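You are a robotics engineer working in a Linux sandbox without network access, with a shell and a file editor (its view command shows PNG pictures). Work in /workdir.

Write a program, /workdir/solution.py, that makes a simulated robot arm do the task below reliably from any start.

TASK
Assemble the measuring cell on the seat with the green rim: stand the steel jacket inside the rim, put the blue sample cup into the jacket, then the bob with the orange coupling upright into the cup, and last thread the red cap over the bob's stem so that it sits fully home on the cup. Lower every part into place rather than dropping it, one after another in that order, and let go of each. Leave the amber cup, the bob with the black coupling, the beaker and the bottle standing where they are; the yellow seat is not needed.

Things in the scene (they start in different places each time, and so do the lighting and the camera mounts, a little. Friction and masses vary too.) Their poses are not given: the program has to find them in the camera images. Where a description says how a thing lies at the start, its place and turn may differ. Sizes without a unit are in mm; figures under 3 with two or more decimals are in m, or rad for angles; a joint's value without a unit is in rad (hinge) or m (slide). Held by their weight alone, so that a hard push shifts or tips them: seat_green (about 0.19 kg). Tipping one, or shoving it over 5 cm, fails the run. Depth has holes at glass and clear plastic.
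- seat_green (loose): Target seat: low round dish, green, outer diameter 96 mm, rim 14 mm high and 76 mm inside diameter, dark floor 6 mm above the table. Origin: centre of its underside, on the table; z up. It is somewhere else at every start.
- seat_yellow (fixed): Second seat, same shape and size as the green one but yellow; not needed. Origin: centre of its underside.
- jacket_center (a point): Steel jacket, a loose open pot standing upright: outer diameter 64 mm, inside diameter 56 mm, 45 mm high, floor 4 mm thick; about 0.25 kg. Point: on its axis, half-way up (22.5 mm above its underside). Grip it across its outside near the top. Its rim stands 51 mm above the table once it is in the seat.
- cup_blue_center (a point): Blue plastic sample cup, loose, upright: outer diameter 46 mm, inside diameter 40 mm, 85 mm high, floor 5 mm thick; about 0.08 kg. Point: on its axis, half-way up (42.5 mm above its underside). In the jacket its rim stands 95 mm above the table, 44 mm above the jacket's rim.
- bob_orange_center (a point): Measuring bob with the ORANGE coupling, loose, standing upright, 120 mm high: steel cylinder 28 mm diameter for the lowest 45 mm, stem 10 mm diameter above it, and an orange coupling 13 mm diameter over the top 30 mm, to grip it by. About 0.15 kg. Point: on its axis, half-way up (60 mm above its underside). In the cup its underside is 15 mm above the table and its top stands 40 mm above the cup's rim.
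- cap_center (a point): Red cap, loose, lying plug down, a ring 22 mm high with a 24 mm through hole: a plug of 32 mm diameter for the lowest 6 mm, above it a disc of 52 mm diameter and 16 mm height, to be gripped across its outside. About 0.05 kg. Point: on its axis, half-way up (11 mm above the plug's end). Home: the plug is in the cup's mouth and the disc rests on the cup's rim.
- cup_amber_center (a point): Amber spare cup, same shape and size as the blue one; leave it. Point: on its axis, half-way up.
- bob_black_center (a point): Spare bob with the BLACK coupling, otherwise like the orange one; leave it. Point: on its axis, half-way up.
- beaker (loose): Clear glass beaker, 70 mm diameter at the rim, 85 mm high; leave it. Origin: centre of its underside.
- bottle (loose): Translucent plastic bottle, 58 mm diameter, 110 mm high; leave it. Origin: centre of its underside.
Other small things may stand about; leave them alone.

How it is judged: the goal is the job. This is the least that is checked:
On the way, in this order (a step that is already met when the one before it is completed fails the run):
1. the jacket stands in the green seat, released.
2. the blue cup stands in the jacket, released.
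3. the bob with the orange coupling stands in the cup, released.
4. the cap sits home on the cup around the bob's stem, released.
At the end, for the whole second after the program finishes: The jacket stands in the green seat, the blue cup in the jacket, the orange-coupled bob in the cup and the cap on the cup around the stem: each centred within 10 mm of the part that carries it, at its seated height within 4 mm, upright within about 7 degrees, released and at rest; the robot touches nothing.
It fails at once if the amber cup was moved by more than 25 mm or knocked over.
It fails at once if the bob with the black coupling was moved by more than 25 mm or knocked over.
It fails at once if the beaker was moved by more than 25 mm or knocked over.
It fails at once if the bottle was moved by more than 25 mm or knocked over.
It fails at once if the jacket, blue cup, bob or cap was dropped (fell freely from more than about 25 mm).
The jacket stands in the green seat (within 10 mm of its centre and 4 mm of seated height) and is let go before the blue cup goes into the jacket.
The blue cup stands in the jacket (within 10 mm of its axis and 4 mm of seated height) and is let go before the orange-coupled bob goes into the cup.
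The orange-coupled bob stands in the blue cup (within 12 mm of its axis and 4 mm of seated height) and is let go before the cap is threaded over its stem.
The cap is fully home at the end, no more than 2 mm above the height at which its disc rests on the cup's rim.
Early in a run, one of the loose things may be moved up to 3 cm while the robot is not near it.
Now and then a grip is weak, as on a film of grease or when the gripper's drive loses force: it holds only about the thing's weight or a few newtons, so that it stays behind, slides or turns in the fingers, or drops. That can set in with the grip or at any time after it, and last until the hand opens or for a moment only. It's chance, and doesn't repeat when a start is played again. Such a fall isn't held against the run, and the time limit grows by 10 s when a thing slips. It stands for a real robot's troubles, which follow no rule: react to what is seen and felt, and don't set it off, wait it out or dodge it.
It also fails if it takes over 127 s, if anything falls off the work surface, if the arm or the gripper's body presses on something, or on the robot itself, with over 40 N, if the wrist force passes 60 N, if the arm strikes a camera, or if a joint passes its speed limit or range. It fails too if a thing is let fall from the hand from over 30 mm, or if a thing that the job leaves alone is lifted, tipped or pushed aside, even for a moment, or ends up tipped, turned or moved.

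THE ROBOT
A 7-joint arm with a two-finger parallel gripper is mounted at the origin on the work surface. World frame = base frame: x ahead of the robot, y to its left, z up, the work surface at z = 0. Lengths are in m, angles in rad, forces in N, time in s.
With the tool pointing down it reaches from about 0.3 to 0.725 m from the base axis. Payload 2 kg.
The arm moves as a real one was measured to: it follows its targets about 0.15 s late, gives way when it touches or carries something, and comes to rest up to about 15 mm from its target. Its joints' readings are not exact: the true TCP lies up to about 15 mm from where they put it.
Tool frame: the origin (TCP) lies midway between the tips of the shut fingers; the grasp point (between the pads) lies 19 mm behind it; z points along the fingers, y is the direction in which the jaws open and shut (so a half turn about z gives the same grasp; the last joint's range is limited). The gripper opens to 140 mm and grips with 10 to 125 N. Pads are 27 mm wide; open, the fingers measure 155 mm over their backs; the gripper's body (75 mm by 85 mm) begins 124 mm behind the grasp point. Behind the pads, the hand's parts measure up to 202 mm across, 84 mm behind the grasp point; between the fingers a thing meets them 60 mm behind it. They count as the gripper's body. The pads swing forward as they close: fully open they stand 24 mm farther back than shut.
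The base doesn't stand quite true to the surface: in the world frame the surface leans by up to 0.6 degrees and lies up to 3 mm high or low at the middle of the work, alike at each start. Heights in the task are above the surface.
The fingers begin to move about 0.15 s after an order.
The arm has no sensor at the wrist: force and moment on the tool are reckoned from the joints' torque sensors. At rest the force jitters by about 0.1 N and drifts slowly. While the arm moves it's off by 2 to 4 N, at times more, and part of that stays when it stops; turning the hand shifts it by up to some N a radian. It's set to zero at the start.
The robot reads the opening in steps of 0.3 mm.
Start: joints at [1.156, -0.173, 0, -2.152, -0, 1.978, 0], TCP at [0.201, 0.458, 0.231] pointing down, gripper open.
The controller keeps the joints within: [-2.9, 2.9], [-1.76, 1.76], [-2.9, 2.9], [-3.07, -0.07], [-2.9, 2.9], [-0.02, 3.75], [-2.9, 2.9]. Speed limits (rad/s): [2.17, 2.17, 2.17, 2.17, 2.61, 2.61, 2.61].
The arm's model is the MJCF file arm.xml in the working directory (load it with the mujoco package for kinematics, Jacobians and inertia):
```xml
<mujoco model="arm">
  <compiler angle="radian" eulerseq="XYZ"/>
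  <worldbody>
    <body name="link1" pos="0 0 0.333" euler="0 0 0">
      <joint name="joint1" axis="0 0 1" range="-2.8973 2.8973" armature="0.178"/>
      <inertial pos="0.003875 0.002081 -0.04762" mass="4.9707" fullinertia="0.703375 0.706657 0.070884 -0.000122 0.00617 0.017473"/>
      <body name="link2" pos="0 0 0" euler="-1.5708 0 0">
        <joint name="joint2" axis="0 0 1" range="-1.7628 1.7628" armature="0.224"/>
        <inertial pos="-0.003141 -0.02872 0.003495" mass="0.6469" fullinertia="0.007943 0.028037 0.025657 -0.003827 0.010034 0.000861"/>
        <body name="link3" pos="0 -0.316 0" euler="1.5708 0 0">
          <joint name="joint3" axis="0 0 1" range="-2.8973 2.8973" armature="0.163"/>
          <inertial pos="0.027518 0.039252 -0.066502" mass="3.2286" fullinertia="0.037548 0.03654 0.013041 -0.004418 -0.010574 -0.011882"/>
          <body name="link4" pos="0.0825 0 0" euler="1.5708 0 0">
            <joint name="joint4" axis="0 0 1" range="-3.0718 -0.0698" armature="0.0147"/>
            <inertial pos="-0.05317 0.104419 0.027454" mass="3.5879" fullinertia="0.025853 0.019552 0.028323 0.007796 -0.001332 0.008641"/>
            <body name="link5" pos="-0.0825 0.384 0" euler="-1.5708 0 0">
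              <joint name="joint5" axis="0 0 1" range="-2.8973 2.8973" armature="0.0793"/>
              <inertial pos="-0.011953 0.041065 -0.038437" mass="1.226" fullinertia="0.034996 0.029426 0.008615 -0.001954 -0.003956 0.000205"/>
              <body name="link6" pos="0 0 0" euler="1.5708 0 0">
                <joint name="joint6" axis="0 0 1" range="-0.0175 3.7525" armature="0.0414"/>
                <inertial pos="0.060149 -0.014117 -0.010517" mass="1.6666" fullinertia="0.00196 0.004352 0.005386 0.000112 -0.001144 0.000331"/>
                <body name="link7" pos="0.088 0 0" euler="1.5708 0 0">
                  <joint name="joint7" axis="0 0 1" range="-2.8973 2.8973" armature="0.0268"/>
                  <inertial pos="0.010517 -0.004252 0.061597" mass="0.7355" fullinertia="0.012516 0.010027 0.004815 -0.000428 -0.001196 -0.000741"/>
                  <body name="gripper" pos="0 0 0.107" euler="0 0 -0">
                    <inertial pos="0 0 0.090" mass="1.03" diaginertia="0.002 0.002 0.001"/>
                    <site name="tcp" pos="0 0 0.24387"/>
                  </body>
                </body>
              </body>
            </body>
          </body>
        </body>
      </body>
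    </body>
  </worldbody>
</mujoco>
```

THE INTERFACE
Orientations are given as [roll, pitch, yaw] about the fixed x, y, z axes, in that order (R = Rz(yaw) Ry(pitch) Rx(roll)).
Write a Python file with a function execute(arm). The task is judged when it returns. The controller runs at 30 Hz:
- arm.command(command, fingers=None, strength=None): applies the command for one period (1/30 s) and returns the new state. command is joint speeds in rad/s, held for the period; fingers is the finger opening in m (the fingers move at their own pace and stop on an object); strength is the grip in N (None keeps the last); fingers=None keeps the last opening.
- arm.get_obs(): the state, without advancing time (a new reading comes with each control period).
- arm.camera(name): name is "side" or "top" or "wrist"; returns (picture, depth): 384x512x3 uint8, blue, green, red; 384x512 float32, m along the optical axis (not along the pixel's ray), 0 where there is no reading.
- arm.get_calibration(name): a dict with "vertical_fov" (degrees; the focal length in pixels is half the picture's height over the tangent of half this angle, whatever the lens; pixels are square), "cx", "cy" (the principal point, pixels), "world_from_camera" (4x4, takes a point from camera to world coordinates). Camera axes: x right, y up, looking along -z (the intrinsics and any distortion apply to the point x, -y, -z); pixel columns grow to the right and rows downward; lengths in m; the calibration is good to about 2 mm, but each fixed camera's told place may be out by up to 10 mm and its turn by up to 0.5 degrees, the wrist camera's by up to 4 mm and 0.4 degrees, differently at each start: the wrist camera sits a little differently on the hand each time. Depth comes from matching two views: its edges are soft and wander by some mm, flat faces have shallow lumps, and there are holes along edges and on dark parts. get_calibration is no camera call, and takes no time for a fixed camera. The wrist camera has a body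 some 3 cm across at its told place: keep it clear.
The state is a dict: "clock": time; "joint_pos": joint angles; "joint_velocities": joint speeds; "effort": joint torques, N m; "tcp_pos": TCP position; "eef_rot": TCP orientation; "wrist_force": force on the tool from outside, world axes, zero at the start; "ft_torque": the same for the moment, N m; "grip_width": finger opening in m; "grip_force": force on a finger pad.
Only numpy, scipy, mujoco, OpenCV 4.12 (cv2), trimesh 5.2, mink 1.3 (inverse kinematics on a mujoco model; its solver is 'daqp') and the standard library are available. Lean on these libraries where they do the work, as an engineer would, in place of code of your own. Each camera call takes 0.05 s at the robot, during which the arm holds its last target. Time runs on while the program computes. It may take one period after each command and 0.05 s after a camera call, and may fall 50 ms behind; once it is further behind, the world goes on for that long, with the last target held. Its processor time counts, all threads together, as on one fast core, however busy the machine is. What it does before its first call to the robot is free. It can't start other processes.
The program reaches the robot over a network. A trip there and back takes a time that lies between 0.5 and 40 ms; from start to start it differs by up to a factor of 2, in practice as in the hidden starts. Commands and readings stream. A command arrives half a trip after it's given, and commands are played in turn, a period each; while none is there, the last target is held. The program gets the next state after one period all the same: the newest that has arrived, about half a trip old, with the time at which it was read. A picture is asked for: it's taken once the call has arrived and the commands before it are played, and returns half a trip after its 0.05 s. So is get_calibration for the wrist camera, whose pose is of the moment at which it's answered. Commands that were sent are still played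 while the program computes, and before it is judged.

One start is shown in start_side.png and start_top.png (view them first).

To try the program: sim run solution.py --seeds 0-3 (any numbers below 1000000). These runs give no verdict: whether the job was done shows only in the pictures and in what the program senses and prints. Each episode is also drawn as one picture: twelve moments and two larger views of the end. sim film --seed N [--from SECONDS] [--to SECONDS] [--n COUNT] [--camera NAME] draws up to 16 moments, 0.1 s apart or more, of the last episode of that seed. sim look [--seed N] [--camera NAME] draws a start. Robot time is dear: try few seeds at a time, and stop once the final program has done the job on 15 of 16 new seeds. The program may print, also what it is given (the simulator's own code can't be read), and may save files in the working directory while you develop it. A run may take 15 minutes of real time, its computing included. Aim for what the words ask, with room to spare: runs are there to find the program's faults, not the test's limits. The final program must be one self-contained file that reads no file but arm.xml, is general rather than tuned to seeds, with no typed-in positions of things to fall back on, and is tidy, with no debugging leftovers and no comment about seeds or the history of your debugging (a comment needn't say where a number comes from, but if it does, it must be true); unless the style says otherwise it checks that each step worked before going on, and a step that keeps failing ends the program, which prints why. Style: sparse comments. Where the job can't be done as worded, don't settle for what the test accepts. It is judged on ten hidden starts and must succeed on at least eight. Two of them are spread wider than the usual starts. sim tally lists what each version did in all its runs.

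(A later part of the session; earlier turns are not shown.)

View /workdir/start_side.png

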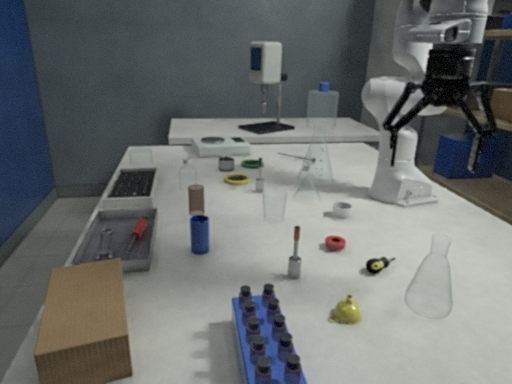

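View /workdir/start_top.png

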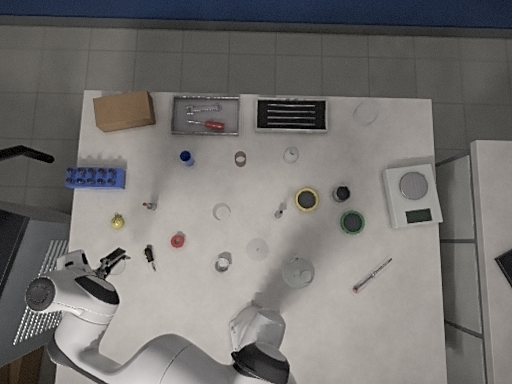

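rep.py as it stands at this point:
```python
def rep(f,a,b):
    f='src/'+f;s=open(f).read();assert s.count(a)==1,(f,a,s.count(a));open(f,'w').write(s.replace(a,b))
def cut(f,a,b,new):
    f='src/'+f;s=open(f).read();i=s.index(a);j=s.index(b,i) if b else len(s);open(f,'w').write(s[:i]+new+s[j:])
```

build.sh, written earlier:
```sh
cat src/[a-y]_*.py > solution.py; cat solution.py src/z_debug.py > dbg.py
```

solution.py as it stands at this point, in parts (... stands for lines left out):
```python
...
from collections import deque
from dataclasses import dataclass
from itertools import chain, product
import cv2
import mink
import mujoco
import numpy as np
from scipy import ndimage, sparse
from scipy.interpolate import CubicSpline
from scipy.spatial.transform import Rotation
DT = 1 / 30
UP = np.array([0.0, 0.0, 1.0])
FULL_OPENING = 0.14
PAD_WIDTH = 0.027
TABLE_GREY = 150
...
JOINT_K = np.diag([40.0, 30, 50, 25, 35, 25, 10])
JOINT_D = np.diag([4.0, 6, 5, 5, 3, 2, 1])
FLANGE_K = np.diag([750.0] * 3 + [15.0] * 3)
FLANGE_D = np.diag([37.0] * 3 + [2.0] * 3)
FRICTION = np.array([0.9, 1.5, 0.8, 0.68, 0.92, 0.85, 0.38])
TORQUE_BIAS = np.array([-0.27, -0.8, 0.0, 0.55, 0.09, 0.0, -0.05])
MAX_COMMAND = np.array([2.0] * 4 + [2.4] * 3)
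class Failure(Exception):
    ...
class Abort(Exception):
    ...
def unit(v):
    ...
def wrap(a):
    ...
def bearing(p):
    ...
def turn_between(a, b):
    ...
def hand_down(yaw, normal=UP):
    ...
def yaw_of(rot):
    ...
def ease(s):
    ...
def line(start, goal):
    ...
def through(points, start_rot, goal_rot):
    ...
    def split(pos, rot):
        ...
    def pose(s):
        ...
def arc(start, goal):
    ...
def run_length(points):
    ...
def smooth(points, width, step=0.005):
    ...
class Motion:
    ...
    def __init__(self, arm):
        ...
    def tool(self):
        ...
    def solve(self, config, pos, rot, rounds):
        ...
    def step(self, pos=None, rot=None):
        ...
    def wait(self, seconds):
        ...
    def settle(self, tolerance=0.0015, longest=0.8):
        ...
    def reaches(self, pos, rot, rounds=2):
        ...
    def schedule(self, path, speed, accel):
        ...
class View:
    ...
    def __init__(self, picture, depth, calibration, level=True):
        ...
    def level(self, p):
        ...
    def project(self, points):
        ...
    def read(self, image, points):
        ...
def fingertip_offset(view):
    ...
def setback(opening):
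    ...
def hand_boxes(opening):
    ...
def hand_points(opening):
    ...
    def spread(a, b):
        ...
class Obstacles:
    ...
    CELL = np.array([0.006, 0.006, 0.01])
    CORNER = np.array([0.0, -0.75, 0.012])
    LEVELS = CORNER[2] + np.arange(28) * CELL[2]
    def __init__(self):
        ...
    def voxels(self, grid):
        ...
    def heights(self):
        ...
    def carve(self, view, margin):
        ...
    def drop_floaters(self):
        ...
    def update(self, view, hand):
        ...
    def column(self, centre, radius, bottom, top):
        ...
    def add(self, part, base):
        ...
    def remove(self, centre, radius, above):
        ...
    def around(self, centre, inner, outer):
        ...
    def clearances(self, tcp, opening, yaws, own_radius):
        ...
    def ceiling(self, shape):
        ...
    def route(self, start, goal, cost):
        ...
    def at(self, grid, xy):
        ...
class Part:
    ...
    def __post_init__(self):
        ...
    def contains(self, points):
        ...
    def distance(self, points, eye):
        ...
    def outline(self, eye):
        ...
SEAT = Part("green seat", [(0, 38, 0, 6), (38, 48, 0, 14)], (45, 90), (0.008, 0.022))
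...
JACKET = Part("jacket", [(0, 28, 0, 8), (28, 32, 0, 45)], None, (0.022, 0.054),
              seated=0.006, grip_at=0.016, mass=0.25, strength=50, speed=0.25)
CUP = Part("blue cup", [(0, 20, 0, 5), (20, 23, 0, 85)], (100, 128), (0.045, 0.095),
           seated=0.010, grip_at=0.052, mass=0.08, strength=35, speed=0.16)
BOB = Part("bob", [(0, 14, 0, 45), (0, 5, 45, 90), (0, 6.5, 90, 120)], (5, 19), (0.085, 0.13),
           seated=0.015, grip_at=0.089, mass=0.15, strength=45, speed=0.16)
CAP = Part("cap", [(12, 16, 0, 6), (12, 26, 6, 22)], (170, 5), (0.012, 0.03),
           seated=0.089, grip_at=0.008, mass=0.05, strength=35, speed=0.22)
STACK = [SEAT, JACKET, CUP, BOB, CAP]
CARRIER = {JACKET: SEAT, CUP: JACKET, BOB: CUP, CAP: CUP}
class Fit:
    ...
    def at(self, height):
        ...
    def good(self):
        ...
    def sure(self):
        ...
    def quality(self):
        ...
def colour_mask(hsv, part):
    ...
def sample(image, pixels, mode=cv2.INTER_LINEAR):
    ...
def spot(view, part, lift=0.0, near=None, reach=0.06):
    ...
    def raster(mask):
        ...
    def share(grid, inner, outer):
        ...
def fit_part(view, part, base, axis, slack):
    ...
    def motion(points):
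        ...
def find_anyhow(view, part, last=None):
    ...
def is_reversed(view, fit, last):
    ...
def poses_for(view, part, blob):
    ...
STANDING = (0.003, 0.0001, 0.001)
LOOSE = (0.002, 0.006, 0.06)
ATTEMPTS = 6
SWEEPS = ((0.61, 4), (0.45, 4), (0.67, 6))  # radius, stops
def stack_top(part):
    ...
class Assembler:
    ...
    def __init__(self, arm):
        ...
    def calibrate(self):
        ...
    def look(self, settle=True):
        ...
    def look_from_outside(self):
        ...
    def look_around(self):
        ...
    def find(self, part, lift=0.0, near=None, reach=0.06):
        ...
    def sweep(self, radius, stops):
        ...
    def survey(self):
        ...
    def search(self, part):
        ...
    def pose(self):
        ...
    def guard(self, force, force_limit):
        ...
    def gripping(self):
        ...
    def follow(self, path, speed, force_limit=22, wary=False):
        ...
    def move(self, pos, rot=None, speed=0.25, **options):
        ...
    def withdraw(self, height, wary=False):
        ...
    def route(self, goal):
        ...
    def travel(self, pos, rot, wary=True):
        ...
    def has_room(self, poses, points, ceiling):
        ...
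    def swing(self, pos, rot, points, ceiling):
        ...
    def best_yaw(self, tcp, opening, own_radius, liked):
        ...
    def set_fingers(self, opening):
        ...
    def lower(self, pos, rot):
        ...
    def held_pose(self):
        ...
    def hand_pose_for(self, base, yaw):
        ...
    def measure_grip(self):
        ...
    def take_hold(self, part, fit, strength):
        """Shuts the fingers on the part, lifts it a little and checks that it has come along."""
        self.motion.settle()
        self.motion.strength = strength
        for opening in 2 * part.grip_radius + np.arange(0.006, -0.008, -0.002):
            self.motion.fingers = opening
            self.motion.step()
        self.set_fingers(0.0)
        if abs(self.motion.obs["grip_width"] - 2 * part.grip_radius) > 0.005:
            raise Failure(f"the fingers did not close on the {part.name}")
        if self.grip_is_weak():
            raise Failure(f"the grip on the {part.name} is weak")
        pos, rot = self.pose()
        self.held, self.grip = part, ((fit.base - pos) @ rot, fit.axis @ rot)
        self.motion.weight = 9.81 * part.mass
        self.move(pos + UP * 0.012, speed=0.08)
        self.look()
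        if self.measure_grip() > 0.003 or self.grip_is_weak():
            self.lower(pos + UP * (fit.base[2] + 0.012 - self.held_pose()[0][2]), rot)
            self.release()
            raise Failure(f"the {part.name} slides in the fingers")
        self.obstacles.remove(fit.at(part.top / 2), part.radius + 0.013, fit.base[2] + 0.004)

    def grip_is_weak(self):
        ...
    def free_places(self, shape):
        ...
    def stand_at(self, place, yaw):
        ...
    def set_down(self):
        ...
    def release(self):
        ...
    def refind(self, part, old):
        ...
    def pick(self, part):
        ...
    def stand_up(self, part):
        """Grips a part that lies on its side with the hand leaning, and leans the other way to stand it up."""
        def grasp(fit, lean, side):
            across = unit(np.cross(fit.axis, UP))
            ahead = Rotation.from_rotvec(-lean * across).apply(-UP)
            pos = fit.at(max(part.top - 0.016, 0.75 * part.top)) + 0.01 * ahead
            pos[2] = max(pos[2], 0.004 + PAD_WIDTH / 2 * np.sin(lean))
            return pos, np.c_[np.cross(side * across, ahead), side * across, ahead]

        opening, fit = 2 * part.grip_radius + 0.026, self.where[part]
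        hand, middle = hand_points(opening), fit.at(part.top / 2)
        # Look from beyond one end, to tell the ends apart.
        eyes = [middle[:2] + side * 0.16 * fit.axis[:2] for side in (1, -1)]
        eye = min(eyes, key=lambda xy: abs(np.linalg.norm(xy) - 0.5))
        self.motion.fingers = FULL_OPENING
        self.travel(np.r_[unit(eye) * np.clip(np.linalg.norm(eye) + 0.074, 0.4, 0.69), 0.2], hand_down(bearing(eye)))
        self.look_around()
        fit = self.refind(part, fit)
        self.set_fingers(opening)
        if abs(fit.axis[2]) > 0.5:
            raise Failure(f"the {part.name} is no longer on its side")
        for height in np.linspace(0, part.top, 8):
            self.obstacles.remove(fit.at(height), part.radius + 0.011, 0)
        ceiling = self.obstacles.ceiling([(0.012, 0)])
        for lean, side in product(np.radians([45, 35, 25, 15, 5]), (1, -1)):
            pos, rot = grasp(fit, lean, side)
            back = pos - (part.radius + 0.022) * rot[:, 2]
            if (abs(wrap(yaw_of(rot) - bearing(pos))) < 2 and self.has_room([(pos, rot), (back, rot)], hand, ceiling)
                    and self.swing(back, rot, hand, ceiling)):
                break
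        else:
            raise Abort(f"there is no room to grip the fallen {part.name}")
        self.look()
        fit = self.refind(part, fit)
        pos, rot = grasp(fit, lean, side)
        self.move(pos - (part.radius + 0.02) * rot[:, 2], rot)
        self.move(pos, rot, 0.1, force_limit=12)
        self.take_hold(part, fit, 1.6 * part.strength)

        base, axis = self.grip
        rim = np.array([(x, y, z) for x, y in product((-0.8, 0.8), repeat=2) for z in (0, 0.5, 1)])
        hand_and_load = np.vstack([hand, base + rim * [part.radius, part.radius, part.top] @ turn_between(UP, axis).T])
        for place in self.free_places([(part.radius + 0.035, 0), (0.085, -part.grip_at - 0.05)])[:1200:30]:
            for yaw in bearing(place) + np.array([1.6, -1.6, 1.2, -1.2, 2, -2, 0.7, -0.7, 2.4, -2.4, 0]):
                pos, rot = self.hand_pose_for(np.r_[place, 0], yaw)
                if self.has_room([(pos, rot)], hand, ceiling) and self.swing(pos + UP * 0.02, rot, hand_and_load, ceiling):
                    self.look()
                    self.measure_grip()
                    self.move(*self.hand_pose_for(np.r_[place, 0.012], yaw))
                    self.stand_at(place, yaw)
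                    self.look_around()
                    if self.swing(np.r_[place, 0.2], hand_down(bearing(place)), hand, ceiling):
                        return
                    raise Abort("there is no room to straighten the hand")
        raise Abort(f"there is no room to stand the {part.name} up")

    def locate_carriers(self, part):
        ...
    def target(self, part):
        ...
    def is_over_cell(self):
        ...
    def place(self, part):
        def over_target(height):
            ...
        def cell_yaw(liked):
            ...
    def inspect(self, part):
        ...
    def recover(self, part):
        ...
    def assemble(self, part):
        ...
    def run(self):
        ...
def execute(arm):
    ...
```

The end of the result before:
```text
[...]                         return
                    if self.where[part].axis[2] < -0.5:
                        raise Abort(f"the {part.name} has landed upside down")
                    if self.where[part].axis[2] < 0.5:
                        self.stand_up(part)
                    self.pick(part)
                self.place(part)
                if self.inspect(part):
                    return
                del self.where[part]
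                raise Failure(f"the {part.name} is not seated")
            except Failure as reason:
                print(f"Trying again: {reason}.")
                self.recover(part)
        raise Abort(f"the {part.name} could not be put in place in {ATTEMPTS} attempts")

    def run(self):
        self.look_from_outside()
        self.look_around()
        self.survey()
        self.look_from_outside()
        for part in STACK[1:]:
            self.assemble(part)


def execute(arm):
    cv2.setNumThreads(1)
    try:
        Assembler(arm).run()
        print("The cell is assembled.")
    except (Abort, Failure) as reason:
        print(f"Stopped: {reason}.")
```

```bash
cd /workdir; python - <<'E'
from rep import *
f='d_task.py'
rep(f,"        self.obstacles.remove(fit.at(part.top / 2), part.radius + 0.013, fit.base[2] + 0.004)\n",'''        self.unmap(part, fit)

    def unmap(self, part, fit):
        """Takes the part out of the obstacles, but not the cell that it may be resting on."""
        bottom = min(fit.base[2], fit.at(part.top)[2]) - part.radius * np.hypot(*fit.axis[:2])
        for height in np.linspace(0, part.top, 6):
            self.obstacles.remove(fit.at(height), part.radius + 0.012, bottom + 0.004)
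        for item in STACK[:STACK.index(part)]:
            self.obstacles.add(item, self.where[item].base)
''')
cut(f,"        for height in np.linspace(0, part.top, 8):","        ceiling = self","        self.unmap(part, fit)\n")
E
sh build.sh; sed -n 330,680p solution.py
```

```bash
cd /workdir; sed -n 680,1000p solution.py; grep -n "def " solution.py | awk '{print $3}' | cut -d'(' -f1 | sort | uniq -d
```

```text
    def carve(self, view, margin):
        beside = cv2.erode(np.where(view.valid, view.depth, np.float32(9)), np.ones((5, 5)))
        dark_hole = ~view.valid & (view.hsv[..., 2] < 0.35 * TABLE_GREY) & (beside < 9)
        depth = cv2.medianBlur(np.where(dark_hole, beside, view.depth), 3)
        depth = cv2.erode(depth, np.ones((2 * margin + 1,) * 2))
        index, points = self.voxels(self.full)
        seen, ranges = view.read(depth, points)
        self.full[tuple(index[seen > ranges + 0.004].T)] = False

    def drop_floaters(self):
        labels, count = ndimage.label(self.full)
        grounded = np.zeros(count + 1, bool)
        grounded[labels[..., :12]] = True
        self.full &= grounded[labels]

    def update(self, view, hand):
        """Takes in a wrist view, in which things may have moved. hand masks the hand and its load."""
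        self.carve(view, 2)
        pixels = np.round(view.project(self.voxels(self.full)[1])[0] / 2).astype(int)
        size = np.array(view.depth.shape[::-1])
        known = np.zeros(size[::-1] // 2, np.uint8)
        known[tuple(pixels[((pixels >= 0) & (pixels < size // 2)).all(axis=1)].T[::-1])] = 1
        known = cv2.resize(cv2.dilate(known, np.ones((5, 5))), tuple(size), interpolation=cv2.INTER_NEAREST)
        holes = cv2.morphologyEx(np.uint8(~view.valid & ~hand & (known == 0)), cv2.MORPH_OPEN, np.ones((5, 5)))
        if holes.any():
            tops = ndimage.maximum_filter(self.heights(), 13) * self.zone
            index, points = self.voxels(tops[..., None] > self.LEVELS)
            new = view.read(cv2.dilate(holes, np.ones((9, 9))), points)[0] > 0
            self.full[tuple(index[new].T)] = True
        steady = cv2.morphologyEx(view.depth, cv2.MORPH_GRADIENT, np.ones((3, 3))) < 0.02
        solid = view.points[view.valid & steady & ~hand & (view.height > 0.01)]
        index = np.round((solid - self.CORNER) / self.CELL).astype(int)
        self.full[tuple(index[((index >= 0) & (index < self.full.shape)).all(axis=1)].T)] = True
        self.drop_floaters()

    def column(self, centre, radius, bottom, top):
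        inside = np.linalg.norm(self.xy - centre[:2], axis=2) < radius
        return inside[..., None] & (self.LEVELS > bottom) & (self.LEVELS < top)

    def add(self, part, base):
        for _, radius, _, top in part.rings:
            self.full |= self.column(base, radius + 0.002, 0, base[2] + top + 0.003)

    def remove(self, centre, radius, above):
        self.full &= ~self.column(centre, radius, above, np.inf)

    def around(self, centre, inner, outer):
        heights, distance = self.heights(), np.linalg.norm(self.xy - centre[:2], axis=2)
        chosen = (heights > 0) & (distance > inner) & (distance < outer)
        return np.c_[self.xy[chosen], heights[chosen]]

    def clearances(self, tcp, opening, yaws, own_radius):
        """Sideways room for the hand, pointing down at tcp, for each yaw."""
        cells = self.around(tcp, own_radius + 0.011, 0.16) - tcp
        x = np.outer(np.cos(yaws), cells[:, 0]) + np.outer(np.sin(yaws), cells[:, 1])
        y = np.abs(np.outer(np.sin(yaws), cells[:, 0]) - np.outer(np.cos(yaws), cells[:, 1]))
        room = np.full(len(yaws), 0.1)
        for x0, x1, y0, y1, behind in hand_boxes(opening):
            gaps = np.sqrt(np.maximum(np.maximum(x0 - x, x - x1), 0) ** 2
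                           + np.maximum(np.maximum(y0 - y, y - y1), 0) ** 2
                           + np.maximum(behind - cells[:, 2], 0) ** 2)
            room = np.minimum(room, gaps.min(axis=1, initial=1))
        return room

    def ceiling(self, shape):
        """The TCP height that clears the obstacles, by cell. shape has rows of radius and drop below the TCP."""
        heights = np.float32(self.heights())
        sizes = [2 * int(radius / self.CELL[0] + 0.5) + 1 for radius, _ in shape]
        return np.max([cv2.dilate(heights, cv2.getStructuringElement(cv2.MORPH_ELLIPSE, (size, size))) + drop
                       for size, (_, drop) in zip(sizes, shape)], axis=0)

    def route(self, start, goal, cost):
        """The cheapest way across the table, for a cost per length given by cell."""
        xy, cost = self.xy[::2, ::2], ndimage.maximum_filter(cost, 2)[::2, ::2]
        cost = cost + 1000 * np.maximum(np.abs(np.linalg.norm(xy, axis=2) - 0.535) - 0.16, 0)
        nodes = np.arange(cost.size).reshape(cost.shape)
        xy, cost = xy.reshape(-1, 2), cost.ravel()
        steps = ((1, 0), (0, 1), (1, 1), (1, -1), (1, 2), (2, 1), (1, -2), (2, -1))
        a = np.tile(nodes[2:-2, 2:-2].ravel(), len(steps))
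        b = np.concatenate([np.roll(nodes, step, axis=(0, 1))[2:-2, 2:-2].ravel() for step in steps])
        graph = sparse.csr_matrix(((cost[a] + cost[b]) * np.linalg.norm(xy[a] - xy[b], axis=1), (a, b)), (cost.size,) * 2)
        node, last = (np.linalg.norm(xy - p[:2], axis=1).argmin() for p in (start, goal))
        towards = sparse.csgraph.dijkstra(graph, False, last, return_predecessors=True)[1]
        way = []
        while node != last:
            node = towards[node]
            way.append(xy[node])
        return smooth(np.array([start[:2], *way[1:-2], goal[:2]]), 0.022)

    def at(self, grid, xy):
        cells = (xy - self.CORNER[:2]) / self.CELL[:2]
        return ndimage.map_coordinates(grid, np.moveaxis(cells, -1, 0), order=0, mode="nearest")


@dataclass(eq=False)
class Part:
    name: str
    rings: np.ndarray       # rows of inner radius, outer radius, bottom, top
    hue: tuple | None       # OpenCV hue range; None for steel
    band: tuple             # heights by which the part is recognised
    seated: float = 0.0     # height of its underside in the finished cell
    grip_at: float = 0.0    # height of the fingertips above its underside when gripped
    mass: float = 0.0
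    strength: float = 0.0
    speed: float = 0.0      # top speed at which it is carried

    def __post_init__(self):
        self.rings = np.array(self.rings) / 1000
        self.top = self.rings[:, 3].max()
        self.radius = self.rings[:, 1].max()
        self.bore, self.grip_radius = self.rings[-1, :2]

    def contains(self, points):
        rho, z = np.hypot(points[..., 0], points[..., 1]), points[..., 2]
        inner, outer, bottom, top = self.rings.T.reshape(4, -1, *[1] * z.ndim)
        return ((rho >= inner) & (rho < outer) & (z > bottom) & (z < top)).any(axis=0)

    def distance(self, points, eye):
        """Distance to the nearest face that is turned towards eye, in the part's frame."""
        x, y, z = points[..., 0], points[..., 1], points[..., 2]
        rho = np.hypot(x, y)
        near_side = x * eye[0] + y * eye[1] > rho ** 2
        best = np.inf
        for inner, outer, bottom, top in self.rings:
            wall = rho - (np.where(near_side, outer, inner) if inner else outer)
            wall = wall ** 2 + (z - np.clip(z, bottom, top)) ** 2
            best = np.minimum(best, np.minimum(wall, (z - (top if eye[2] > top else bottom)) ** 2 + (rho - np.clip(rho, inner, outer)) ** 2))
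        return np.sqrt(best)

    def outline(self, eye):
        """The edges seen from eye, in the part's frame: points, tangents, and which are contours, not creases."""
        points, tangents = [], []
        circles = {(r, z) for inner, outer, bottom, top in self.rings
                   for r, z in ((outer, top), (outer, bottom), (inner, top if eye[2] > top else bottom)) if r}
        for r, z in sorted(circles):
            a = np.linspace(0, 2 * np.pi, max(24, int(r * 2500)), endpoint=False)
            points.append(np.c_[r * np.cos(a), r * np.sin(a), np.full(len(a), z)])
            tangents.append(np.c_[-np.sin(a), np.cos(a), np.zeros(len(a))])
        aside = np.hypot(*eye[:2])
        for _, r, bottom, top in self.rings:
            if aside > 1.3 * r:
                z = np.linspace(bottom, top, int((top - bottom) * aside / np.linalg.norm(eye) / 0.002) + 2)[1:-1]
                for a in bearing(eye) + np.array([-1, 1]) * np.arccos(r / aside):
                    points.append(np.c_[np.tile([r * np.cos(a), r * np.sin(a)], (len(z), 1)), z])
                    tangents.append(np.tile(UP, (len(z), 1)))
        points, tangents = np.vstack(points), np.vstack(tangents)
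        rays = eye - points
        rays /= np.linalg.norm(rays, axis=1, keepdims=True)
        path = points[:, None] + rays[:, None] * np.r_[0.0015:0.012:0.0015, 0.013:self.top + 0.01:0.003][:, None]
        seen, contour = ~self.contains(path).any(axis=1), ~self.contains(points - 0.0015 * rays)
        return points[seen], tangents[seen], contour[seen]


SEAT = Part("green seat", [(0, 38, 0, 6), (38, 48, 0, 14)], (45, 90), (0.008, 0.022))
# The jacket's floor shows in depth at 8 mm, though the cup rests at 4 mm.
JACKET = Part("jacket", [(0, 28, 0, 8), (28, 32, 0, 45)], None, (0.022, 0.054),
              seated=0.006, grip_at=0.016, mass=0.25, strength=50, speed=0.25)
CUP = Part("blue cup", [(0, 20, 0, 5), (20, 23, 0, 85)], (100, 128), (0.045, 0.095),
           seated=0.010, grip_at=0.052, mass=0.08, strength=35, speed=0.16)
BOB = Part("bob", [(0, 14, 0, 45), (0, 5, 45, 90), (0, 6.5, 90, 120)], (5, 19), (0.085, 0.13),
           seated=0.015, grip_at=0.089, mass=0.15, strength=45, speed=0.16)
CAP = Part("cap", [(12, 16, 0, 6), (12, 26, 6, 22)], (170, 5), (0.012, 0.03),
           seated=0.089, grip_at=0.008, mass=0.05, strength=35, speed=0.22)
STACK = [SEAT, JACKET, CUP, BOB, CAP]
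CARRIER = {JACKET: SEAT, CUP: JACKET, BOB: CUP, CAP: CUP}


@dataclass
class Fit:
    base: np.ndarray
    axis: np.ndarray
    edges: float = 0.0      # share of the expected edges that were found
    seen: float = 0.0       # share of the edges that nothing hides
    surface: float = 0.0    # share of the edges that depth confirms
    match: float = 0.0      # share of the depth points near the part that lie on it
    score: float = 0.0

    def at(self, height):
        return self.base + height * self.axis

    @property
    def good(self):
        return self.edges > 0.5 and self.seen > 0.2 and self.surface > 0.45

    @property
    def sure(self):
        return self.good and self.edges > 0.65 and self.surface > 0.85 and self.match > 0.5

    @property
    def quality(self):
        return self.good * self.edges * self.surface * self.match


def colour_mask(hsv, part):
    hue, saturation, value = cv2.split(hsv)
    if part.hue is None:
        return (saturation < 70) | (value < 0.3 * TABLE_GREY)
    low, high = part.hue
    inside = (hue >= low) & (hue <= high) if low < high else (hue >= low) | (hue <= high)
    return inside & (saturation > 32) & (value > 20)


def sample(image, pixels, mode=cv2.INTER_LINEAR):
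    pixels = pixels.astype(np.float32)
    out = cv2.remap(image, pixels if pixels.ndim == 3 else pixels[None], None, mode)
    return out if pixels.ndim == 3 else out[0]


def spot(view, part, lift=0.0, near=None, reach=0.06):
    """The best match for the upright part in one picture: (score, position of its underside)."""
    cell, size = 0.003, 101 if near is not None else 361
    corner = (near if near is not None else view.eye)[:2] - cell * (size // 2)
    low, high = part.band[0] + lift, part.band[1] + lift

    def raster(mask):
        cells = np.round((view.points[mask & view.valid][:, :2] - corner) / cell).astype(int)
        grid = np.zeros((size, size), np.float32)
        grid[tuple(cells[((cells >= 0) & (cells < size)).all(axis=1)].T)] = 1
        return grid

    def share(grid, inner, outer):
        n = int(outer / cell) + 1
        rho = np.hypot(*np.mgrid[-n:n + 1, -n:n + 1]) * cell
        kernel = ((rho >= inner) & (rho <= outer)).astype(np.float32)
        return cv2.filter2D(grid, -1, kernel / kernel.sum(), borderType=cv2.BORDER_CONSTANT)

    own = raster(colour_mask(view.hsv, part) & (view.height > low) & (view.height < high))
    score = share(own, part.bore - 0.0015, part.grip_radius + 0.001)
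    score -= 2 * share(own, part.grip_radius + 0.006, part.grip_radius + 0.016)
    if part.bore:
        score -= share(own, 0, part.bore - 0.006)
    if part is JACKET:
        dark = raster((view.hsv[..., 2] < 0.7 * TABLE_GREY) & (view.height < high))
        score *= np.clip(3 * share(dark, 0, part.bore), 0, 1)
    if near is not None:
        score[np.hypot(*np.indices(score.shape) - size // 2) * cell > reach] = 0
    best = np.unravel_index(score.argmax(), score.shape)
    return score[best], np.r_[corner + cell * np.array(best), lift]


def fit_part(view, part, base, axis, slack):
    """Fits the part to colour edges and depth.

    slack holds the expected error of the guess: sideways, along the axis, and in tilt.
    """
    guess, guess_axis, frame = base, axis, turn_between(UP, axis)
    middle, distance = view.project(base + axis * part.top / 2)
    half = int((np.hypot(part.top / 2, part.radius) + 0.02) * view.focal / max(distance, 0.1))
    u, v = np.clip(middle.astype(int) - half, 0, None)
    box = np.s_[v:max(int(middle[1]) + half, 0), u:max(int(middle[0]) + half, 0)]
    if min(view.depth[box].shape) < 10:
        return Fit(base, axis)
    colours = cv2.cvtColor(view.picture[box], cv2.COLOR_BGR2Lab).astype(np.float32)
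    colours = cv2.GaussianBlur(colours * np.float32([1, 1.5, 1.5]), (0, 0), 0.6)
    depth = np.where(view.valid[box], view.depth[box], np.float32(9))
    depth[view.hand[box]] = 0
    nearest = cv2.erode(depth, np.ones((3, 3)))
    own = np.ones(depth.shape, np.float32) if part in (JACKET, BOB) else np.float32(colour_mask(view.hsv[box], part))
    cloud = view.points[box][(depth > 0) & (depth < 9) & (own > 0)].astype(float)
    own = cv2.blur(cv2.dilate(own, np.ones((3, 3))), (3, 3))
    cloud = cloud[(part.distance((cloud - base) @ frame, (view.eye - base) @ frame) < 0.01) & (cloud[:, 2] > 0.003)]
    cloud = cloud[::len(cloud) // 700 + 1]
    stiffness = 1 / np.array(slack)[[0, 0, 1, 2, 2]] ** 2
    offsets = np.arange(-8, 8.1, 0.5)

    def motion(points):
        """How each point moves with the five pose parameters."""
        turns = [np.cross(frame[:, k], points - base) for k in (0, 1)]
        return np.stack([np.broadcast_to(frame[:, k], points.shape) for k in range(3)] + turns, axis=-1)

    for stage, blur in enumerate((1.3, 1.0, 0.7, 0.7)):
        eye = (view.eye - base) @ frame
        if stage < 2:
            model, tangents, contour = part.outline(eye)
        points = base + model @ frame.T
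        pixels, ranges = view.project(points)
        along = view.project(points + 1e-4 * tangents @ frame.T)[0] - pixels
        across = along[:, ::-1] * [1, -1] / (np.linalg.norm(along, axis=1, keepdims=True) + 1e-9)
        clear = sample(nearest, pixels - [u, v], cv2.INTER_NEAREST) > ranges - 0.015
        if clear.sum() < 12:
            return Fit(base, axis)
        points, pixels, across = points[clear], pixels[clear], across[clear]
        lines = (pixels - [u, v])[:, None] + across[:, None] * offsets[:, None]
        contrast = np.linalg.norm(np.gradient(sample(colours, lines), 0.5, axis=1), axis=2) * sample(own, lines)
        strength = contrast ** 2 / (contrast ** 2 + 8.0 ** 2) * contrast / (contrast + 25)
        strength[~contour[clear]] *= 0.3
        moves = motion(points)
        slope = np.stack([np.sum((view.project(points + 1e-4 * moves[..., k])[0] - pixels) * across, axis=1)
                          for k in range(5)], axis=1) / 1e-4
        change, local = np.zeros(5), (cloud - base) @ frame
        if stage == 0:
            span = np.linspace(-1, 1, 19) * min(2.5 * slack[0], 0.008)
            shifts = np.stack(np.meshgrid(span, span), axis=-1).reshape(-1, 2)
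            index = np.clip(np.round((slope[:, :2] @ shifts.T + 8) * 2).astype(int), 0, len(offsets) - 1)
            score = np.take_along_axis(strength, index, axis=1).mean(axis=0)
            if len(local):
                gaps = part.distance(local[::3, None] - np.c_[shifts, 0 * shifts[:, 0]], eye)
                score += 0.7 * np.exp(-0.5 * (gaps / 0.001) ** 2).mean(axis=0)
            change[:2] = shifts[score.argmax()]
        shifted = local - change[:3]
        gap = part.distance(shifted, eye)
        outward = (part.distance(shifted[:, None] + 1e-6 * np.eye(3), eye) - gap[:, None]) / 1e-6
        gap, outward = gap + outward @ change[:3], outward @ frame.T
        push = np.einsum("ni,nik->nk", outward, motion(cloud))
        drift = np.r_[(base - guess) @ frame, np.cross(guess_axis, frame[:, 2]) @ frame[:, :2]]
        for _ in range(4):
            pull = strength ** 2 * np.exp(-0.5 * ((offsets - (slope @ change)[:, None]) / blur) ** 2)
            total = pull.sum(axis=1) + 1e-9
            edge_weight = total / (total + 0.1) * 0.5
            depth_weight = 60 / max(len(cloud), 200) / (0.0007 ** 2 + (gap - push @ change) ** 2)
            change = np.linalg.solve(
                (slope.T * edge_weight) @ slope + (push.T * depth_weight) @ push + np.diag(stiffness),
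                slope.T @ (edge_weight * (pull @ offsets) / total) + push.T @ (depth_weight * gap) - stiffness * drift)
        base = base + frame @ change[:3]
        frame = Rotation.from_rotvec(frame[:, :2] @ change[3:]).as_matrix() @ frame

    found = contrast[:, np.abs(offsets) <= 1].max(axis=1)[contour[clear]] > 5
    pixels, ranges = view.project(points)
    solid = sample(cv2.erode(depth, np.ones((7, 7))), pixels - [u, v], cv2.INTER_NEAREST) < ranges + 0.015
    return Fit(base, frame[:, 2], found.sum() / max(len(found), 1), clear.mean(), solid.mean(),
               np.sum(gap < 0.0015) / max(len(gap), 30))


def find_anyhow(view, part, last=None):
    """The part in whatever pose it has come to rest, if the view shows it."""
    guesses = [(last.base, last.axis)] if last else []
    if part is JACKET:
        for lift in (0, 0.008, 0.016):
            score, base = spot(view, part, lift, last.base if last else None)
            if score > 0.25:
                guesses.append((base, UP))
    else:
        radius = np.hypot(view.points[..., 0], view.points[..., 1])
        mask = colour_mask(view.hsv, part) & (view.hsv[..., 1] > 55) & view.valid & ~view.hand
        mask &= (view.height > 0.005) & (view.height < 0.2) & (radius < 0.8)
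        if last:
            mask &= np.linalg.norm(view.points - np.float32(last.at(part.top / 2)), axis=2) < 0.11
        labels, count = ndimage.label(mask)
        sizes = np.bincount(labels.ravel())
        for label in 1 + np.argsort(-sizes[1:])[:4]:
            blob = view.points[labels == label]
            if len(blob) > 15 and np.ptp(np.percentile(blob[:, :2], [5, 95], axis=0), axis=0).max() < 0.11:
                guesses += poses_for(view, part, blob)
    fits = [fit_part(view, part, base, axis, (0.003, 0.01, 0.2)) for base, axis in guesses]
    fits = [fit_part(view, part, fit.base, fit.axis, (0.003, 0.01, 0.2))
            for fit in sorted(fits, key=lambda fit: -fit.quality)[:3]]
    fit = max((fit for fit in fits if fit.sure), key=lambda fit: fit.quality, default=None)
    if fit and part is CUP and abs(fit.axis[2]) < 0.5 and is_reversed(view, fit, last):
        fit.base, fit.axis = fit.at(CUP.top), -fit.axis
    return fit
```

```text


def is_reversed(view, fit, last):
    """Whether the fit of a lying cup has its mouth and its floor mixed up."""
    depth = cv2.medianBlur(view.depth, 5)
    for end, outward, mouth in ((fit.base, -fit.axis, False), (fit.at(CUP.top), fit.axis, True)):
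        (seen,), (expected,) = view.read(depth, end[None])
        if unit(view.eye - end) @ outward > 0.15 and seen > expected - 0.01:
            return (seen > expected + 0.015) != mouth
    return bool(last) and fit.axis @ last.axis < 0


def poses_for(view, part, blob):
    """The poses of the part that best explain a patch of its colour."""
    centre, top = np.median(blob, axis=0), np.percentile(blob[:, 2], 95)
    near = view.valid & (view.height > 0.004) & (np.linalg.norm(view.points - centre, axis=2) < part.top)
    cloud = view.points[near & ~view.hand] if part is BOB else blob
    cloud = cloud[::len(cloud) // 200 + 1]
    painted = 0.105 if part is BOB else part.top / 2
    poses = []
    for lean, count in ((0, 1), (0.3, 6), (0.6, 8), (np.pi / 2, 24), (np.pi, part is CAP)):
        for heading in np.arange(count) * 2 * np.pi / count:
            axis = np.array([np.sin(lean) * np.cos(heading), np.sin(lean) * np.sin(heading), np.cos(lean)])
            base = centre - painted * axis
            base[2] = top - max(part.top * axis[2], 0) - part.grip_radius * np.sin(lean)
            frame = turn_between(UP, axis)
            shifts = np.array(list(product(np.linspace(-0.008, 0.008, 5), np.linspace(-0.008, 0.008, 5), [0])))
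            gaps = part.distance((cloud[:, None] - base - shifts) @ frame, (view.eye - base) @ frame)
            scores = np.exp(-0.5 * (gaps / 0.003) ** 2).mean(axis=0)
            poses.append((scores.max(), base + shifts[scores.argmax()], axis))
    return [pose[1:] for pose in sorted(poses, key=lambda pose: -pose[0])[:5]]


STANDING = (0.003, 0.0001, 0.001)
LOOSE = (0.002, 0.006, 0.06)
ATTEMPTS = 6
SWEEPS = ((0.61, 4), (0.45, 4), (0.67, 6))  # radius, stops


def stack_top(part):
    """Height of the cell before this part goes on."""
    return max(item.seated + item.top for item in STACK[:STACK.index(part)])


class Assembler:
    """Works in the table's frame; each look measures how the arm's readings differ from it there."""

    def __init__(self, arm):
        self.arm, self.motion, self.obstacles = arm, Motion(arm), Obstacles()
        self.where = {}
        self.held = self.grip = self.cell_yaw = None
        self.corrections = []
        self.offset, self.tilt = np.zeros(3), np.eye(3)
        self.calibrate()

    def calibrate(self):
        picture, depth = self.arm.camera("wrist")
        calibration = dict(self.arm.get_calibration("wrist"))
        tool = np.eye(4)
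        tool[:3, 3], tool[:3, :3] = self.motion.tool()
        calibration["world_from_camera"] = np.linalg.inv(tool) @ calibration["world_from_camera"]
        view = View(picture, depth, calibration, level=False)
        self.mount_rot, self.told_eye = view.rot, view.eye
        self.mount_eye = view.eye - fingertip_offset(view)

    # Seeing

    def look(self, settle=True):
        if settle:
            self.motion.settle()
        picture, depth = self.arm.camera("wrist")
        calibration = self.arm.get_calibration("wrist")
        self.view = view = View(picture, depth, calibration)
        self.tool_rot = view.rot @ self.mount_rot.T
        self.tool_pos = view.eye - self.tool_rot @ self.mount_eye
        read_pos = np.array(calibration["world_from_camera"])[:3, 3] - view.tilt.T @ self.tool_rot @ self.told_eye
        self.offset, self.tilt = self.tool_pos - read_pos, view.tilt
        self.corrections.append((self.tool_pos, self.offset, self.tilt))
        local = cv2.transform(view.points, np.c_[self.tool_rot.T, -self.tool_rot.T @ self.tool_pos])
        x, y, z = np.abs(local[..., 0]), np.abs(local[..., 1]), local[..., 2]
        half = self.motion.obs["grip_width"] / 2
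        fingers = (z < 0) & (x < 0.022) & (y > half - 0.001) & (y < half + 0.012)
        view.hand = view.valid & (fingers | (z < -0.05) & (x < 0.045) & (y < 0.11))

    def look_from_outside(self):
        for name, margin in (("top", 4), ("side", 5)):
            self.obstacles.carve(View(*self.arm.camera(name), self.arm.get_calibration(name)), margin)
        self.obstacles.drop_floaters()

    def look_around(self):
        """Looks with an empty hand, and brings the obstacles up to date."""
        self.look()
        self.obstacles.update(self.view, cv2.dilate(np.uint8(self.view.hand), np.ones((15, 15))) > 0)

    def find(self, part, lift=0.0, near=None, reach=0.06):
        """The part standing upright at this height, if the latest view shows it."""
        score, base = spot(self.view, part, lift, near, reach)
        if score < (0.45 if part is JACKET else 0.3):
            return None
        fit = fit_part(self.view, part, base, UP, STANDING)
        fit.score = score
        return fit if fit.good and (lift or fit.match > 0.5) else None

    def sweep(self, radius, stops):
        """Looks over the work area, yielding after each look."""
        angles = np.linspace(0.7, -0.7, stops)
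        for angle in angles if bearing(self.motion.pos) > 0 else angles[::-1]:
            self.withdraw(0.2)
            pos = np.array([radius * np.cos(angle), radius * np.sin(angle), 0.3])
            self.follow(arc((self.motion.pos, self.motion.rot), (pos, hand_down(angle))), 0.7)
            self.look_around()
            yield

    def survey(self):
        best = {}
        for sweep in SWEEPS:
            for _ in self.sweep(*sweep):
                for part in STACK:
                    fit = self.find(part)
                    if fit and 0.28 < np.hypot(*fit.base[:2]) < 0.78 and fit.score > best.get(part, 0):
                        best[part], self.where[part] = fit.score, fit
            if len(best) == len(STACK) and sweep != SWEEPS[0]:
                return
        raise Abort("cannot find the " + " or the ".join(part.name for part in STACK if part not in best))

    def search(self, part):
        """Finds a part that has got away, first where the hand is."""
        self.withdraw(0.24)
        self.motion.fingers = FULL_OPENING
        self.motion.wait(0.6)
        self.look_around()
        for _ in chain([None], *(self.sweep(*sweep) for sweep in SWEEPS)):
            fit = (self.find(part, part.seated, self.where[CARRIER[part]].base, 0.012) or self.find(part)
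                   or find_anyhow(self.view, part))
            if fit:
                self.where[part] = fit
                return
        raise Abort(f"cannot find the {part.name} again")

    # Moving

    def pose(self):
        return self.motion.pos + self.offset, self.tilt @ self.motion.rot

    def guard(self, force, force_limit):
        if np.linalg.norm(self.motion.obs["wrist_force"] - force) > force_limit:
            self.follow(line((self.motion.pos, self.motion.rot), self.motion.tool()), 0.3, np.inf)
            raise Failure("the hand ran into something")

    def gripping(self):
        return self.held and abs(self.motion.obs["grip_width"] - 2 * self.held.grip_radius) < 0.007

    def follow(self, path, speed, force_limit=22, wary=False):
        """Follows a path in the arm's own frame. If wary, brakes when the pad force changes, as it does in a slip."""
        motion = self.motion
        progress = motion.schedule(path, speed, 0.8 if self.held else 1.3)
        if progress is None:
            raise Failure("the hand cannot reach there")
        force, squeeze = motion.obs["wrist_force"].copy(), motion.obs["grip_force"]
        periods, period, pace = np.arange(len(progress)), -1.0, 1.0
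        while period < periods[-1] and pace > 0:
            period += pace
            motion.step(*path(np.interp(period, periods, progress)))
            self.guard(force, force_limit)
            if pace < 1 or wary and self.held and abs(motion.obs["grip_force"] - squeeze) > 3:
                pace -= 0.125
        if pace < 1:
            raise Failure(f"the grip on the {self.held.name} gave way")

    def move(self, pos, rot=None, speed=0.25, **options):
        rot = self.motion.rot if rot is None else self.tilt.T @ rot
        self.follow(line((self.motion.pos, self.motion.rot), (pos - self.offset, rot)), speed, **options)

    def withdraw(self, height, wary=False):
        pos = self.pose()[0]
        if pos[2] < height - 0.002:
            self.move(np.r_[pos[:2], height], speed=0.3, wary=wary)

    def route(self, goal):
        """Points that take the TCP to above goal. A held part goes low and around things, in case it slips."""
        obstacles, start, part = self.obstacles, self.pose()[0], self.held
        half = max(self.motion.obs["grip_width"], self.motion.fingers or 0) / 2
        shape = np.array([(half + 0.028, 0), (max(half + 0.053, 0.08), -0.05), (0.135, -0.19)])
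        floor, slope, weight = min(start[2], goal[2]), 0.35, 4
        if part:
            shape = np.vstack([shape, (part.radius + 0.02, self.grip[0][2])])
            floor, slope, weight = max(part.top + 0.006, self.grip[0][2] + 0.03), 1.6, 60
        need = np.clip(obstacles.ceiling(shape) + 0.018, floor, 0.31)
        wide = np.clip(obstacles.ceiling(shape + [0.018, 0]) + 0.018, floor, 0.31)
        cost = 1 + weight * (0.75 * need + 0.25 * wide - floor)
        if part:
            cost += 2 * (obstacles.ceiling([(part.radius + 0.025, 0)]) > 0)
        way = obstacles.route(start, goal, cost)
        run, need = run_length(way), obstacles.at(need, way)
        need[[0, -1]] = np.maximum(need[[0, -1]], [start[2], goal[2]])
        heights = np.max(need - slope * np.maximum(np.abs(run - run[:, None]) - 0.018, 0), axis=1)
        return smooth(np.c_[way, heights], 0.012)

    def travel(self, pos, rot, wary=True):
        """Goes to above pos, no lower than pos and clear of everything on the way."""
        _, offset, tilt = min(reversed(self.corrections), key=lambda c: np.linalg.norm((c[0] - pos)[:2]) // 0.04)
        points = self.route(pos)
        self.withdraw(points[0, 2], wary)
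        points -= np.linspace(points[0] - self.motion.pos, offset, len(points))
        speed = self.held.speed if self.held else 0.55
        self.follow(through(points, self.motion.rot, tilt.T @ rot), speed, wary=wary)
        self.offset, self.tilt = offset, tilt

    def has_room(self, poses, points, ceiling):
        spots = np.vstack([pos + points @ rot.T for pos, rot in poses])
        return np.all(spots[:, 2] > self.obstacles.at(ceiling, spots[:, :2]))

    def swing(self, pos, rot, points, ceiling):
        """Like travel, for a hand that leans far over, and down to pos. Returns whether there was a way."""
        start, start_rot = self.pose()
        self.motion.trial.update(self.motion.refs[-1])
        if not self.motion.reaches(pos, rot, 12):
            return False
        for height in (0.13, 0.17, 0.21, 0.25):
            ends = [np.r_[p[:2], max(height, p[2])] for p in (start, pos)]
            path = arc((ends[0], start_rot), (ends[1], rot))
            if (self.has_room([path(s) for s in np.linspace(0, 1, 30)], points, ceiling)
                    and self.motion.schedule(path, 1, 1) is not None):
                self.withdraw(height)
                self.follow(arc((self.motion.pos, self.motion.rot), (ends[1] - self.offset, self.tilt.T @ rot)), 0.35)
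                self.move(pos)
                return True
        return False

    def best_yaw(self, tcp, opening, own_radius, liked):
        """The hand's yaw nearest to liked that leaves it room, and how much room it leaves."""
        turns = wrap(liked - bearing(tcp)) + np.linspace(-3.5, 3.5, 81)
        yaws = bearing(tcp) + turns[np.abs(turns) < 1.8]
        room = self.obstacles.clearances(tcp, opening, yaws, own_radius)
        best = np.argmax(np.minimum(room, 0.026) - 0.003 * np.abs(wrap(yaws - liked)))
        return yaws[best], room[best]

    def set_fingers(self, opening):
        motion = self.motion
        motion.fingers = opening
        motion.wait(0.27)
        for _ in range(30):
            width = motion.obs["grip_width"]
            motion.wait(2 * DT)
            if abs(motion.obs["grip_width"] - width) < 0.0004:
                break

    def lower(self, pos, rot):
        """Lowers to pos and a little beyond, stopping on contact."""
        motion = self.motion
        pos, rot, start = pos - self.offset, self.tilt.T @ rot, motion.pos
        length, force = start[2] - pos[2], motion.obs["wrist_force"].copy()
        done = speed = 0.0
        motion.compliant = True
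        try:
            while done < length + 0.007 and motion.lag[2] > -0.0042:
                speed = min(speed + 0.2 * DT, 0.07, np.sqrt(0.016 ** 2 + 0.25 * max(length - 0.004 - done, 0)))
                done += speed * DT
                motion.step(start + ease(done / 0.006) * (pos - start) * [1, 1, 0] - UP * done, rot)
                self.guard(force, 22)
                if not self.gripping():
                    raise Failure(f"the {self.held.name} slipped from the fingers")
            motion.wait(0.1)
            self.move(np.r_[motion.pos[:2], motion.obs["tcp_pos"][2] - 0.0015] + self.offset)
        finally:
            motion.compliant = False

    # Handling

    def held_pose(self):
        base, axis = self.grip
        return self.tool_pos + self.tool_rot @ base, self.tool_rot @ axis

    def hand_pose_for(self, base, yaw):
        """The tool pose that holds the part upright with its underside at base."""
        rot = hand_down(yaw)
        rot = turn_between(rot @ self.grip[1], UP) @ rot
        return base - rot @ self.grip[0], rot

    def measure_grip(self):
        """Refits the held part in the latest view. Returns how far it has moved in the fingers."""
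        part, (base, axis) = self.held, self.held_pose()
        if not self.gripping():
            raise Failure(f"the {part.name} slipped from the fingers")
        fit = fit_part(self.view, part, base, axis, LOOSE)
        if not fit.sure or np.linalg.norm(fit.base - base) > 0.003:
            fits = [fit]
            for slid, turned in product((-0.006, 0.006, 0.018, 0.03), (0, -0.2, 0.2)):
                turn = Rotation.from_rotvec(turned * self.tool_rot[:, 1])
                guess = self.tool_pos + turn.apply(base - slid * axis - self.tool_pos)
                fits.append(fit_part(self.view, part, guess, turn.apply(axis), LOOSE))
            fit = max(fits, key=lambda f: f.quality)
            fit = fit_part(self.view, part, fit.base, fit.axis, LOOSE)
        if not fit.good:
            raise Failure(f"the {part.name} is not where it was gripped")
        self.grip = (fit.base - self.tool_pos) @ self.tool_rot, fit.axis @ self.tool_rot
        return np.linalg.norm(fit.base - base)

    def take_hold(self, part, fit, strength):
        """Shuts the fingers on the part, lifts it a little and checks that it has come along."""
        self.motion.settle()
        self.motion.strength = strength
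        for opening in 2 * part.grip_radius + np.arange(0.006, -0.008, -0.002):
            self.motion.fingers = opening
            self.motion.step()
        self.set_fingers(0.0)
        if abs(self.motion.obs["grip_width"] - 2 * part.grip_radius) > 0.005:
            raise Failure(f"the fingers did not close on the {part.name}")
        if self.grip_is_weak():
            raise Failure(f"the grip on the {part.name} is weak")
        pos, rot = self.pose()
        self.held, self.grip = part, ((fit.base - pos) @ rot, fit.axis @ rot)
        self.motion.weight = 9.81 * part.mass
        self.move(pos + UP * 0.012, speed=0.08)
        self.look()
        if self.measure_grip() > 0.003 or self.grip_is_weak():
            self.lower(pos + UP * (fit.base[2] + 0.012 - self.held_pose()[0][2]), rot)
            self.release()
            raise Failure(f"the {part.name} slides in the fingers")
        self.unmap(part, fit)


__init__
at
goal):
part,
pose
route
```

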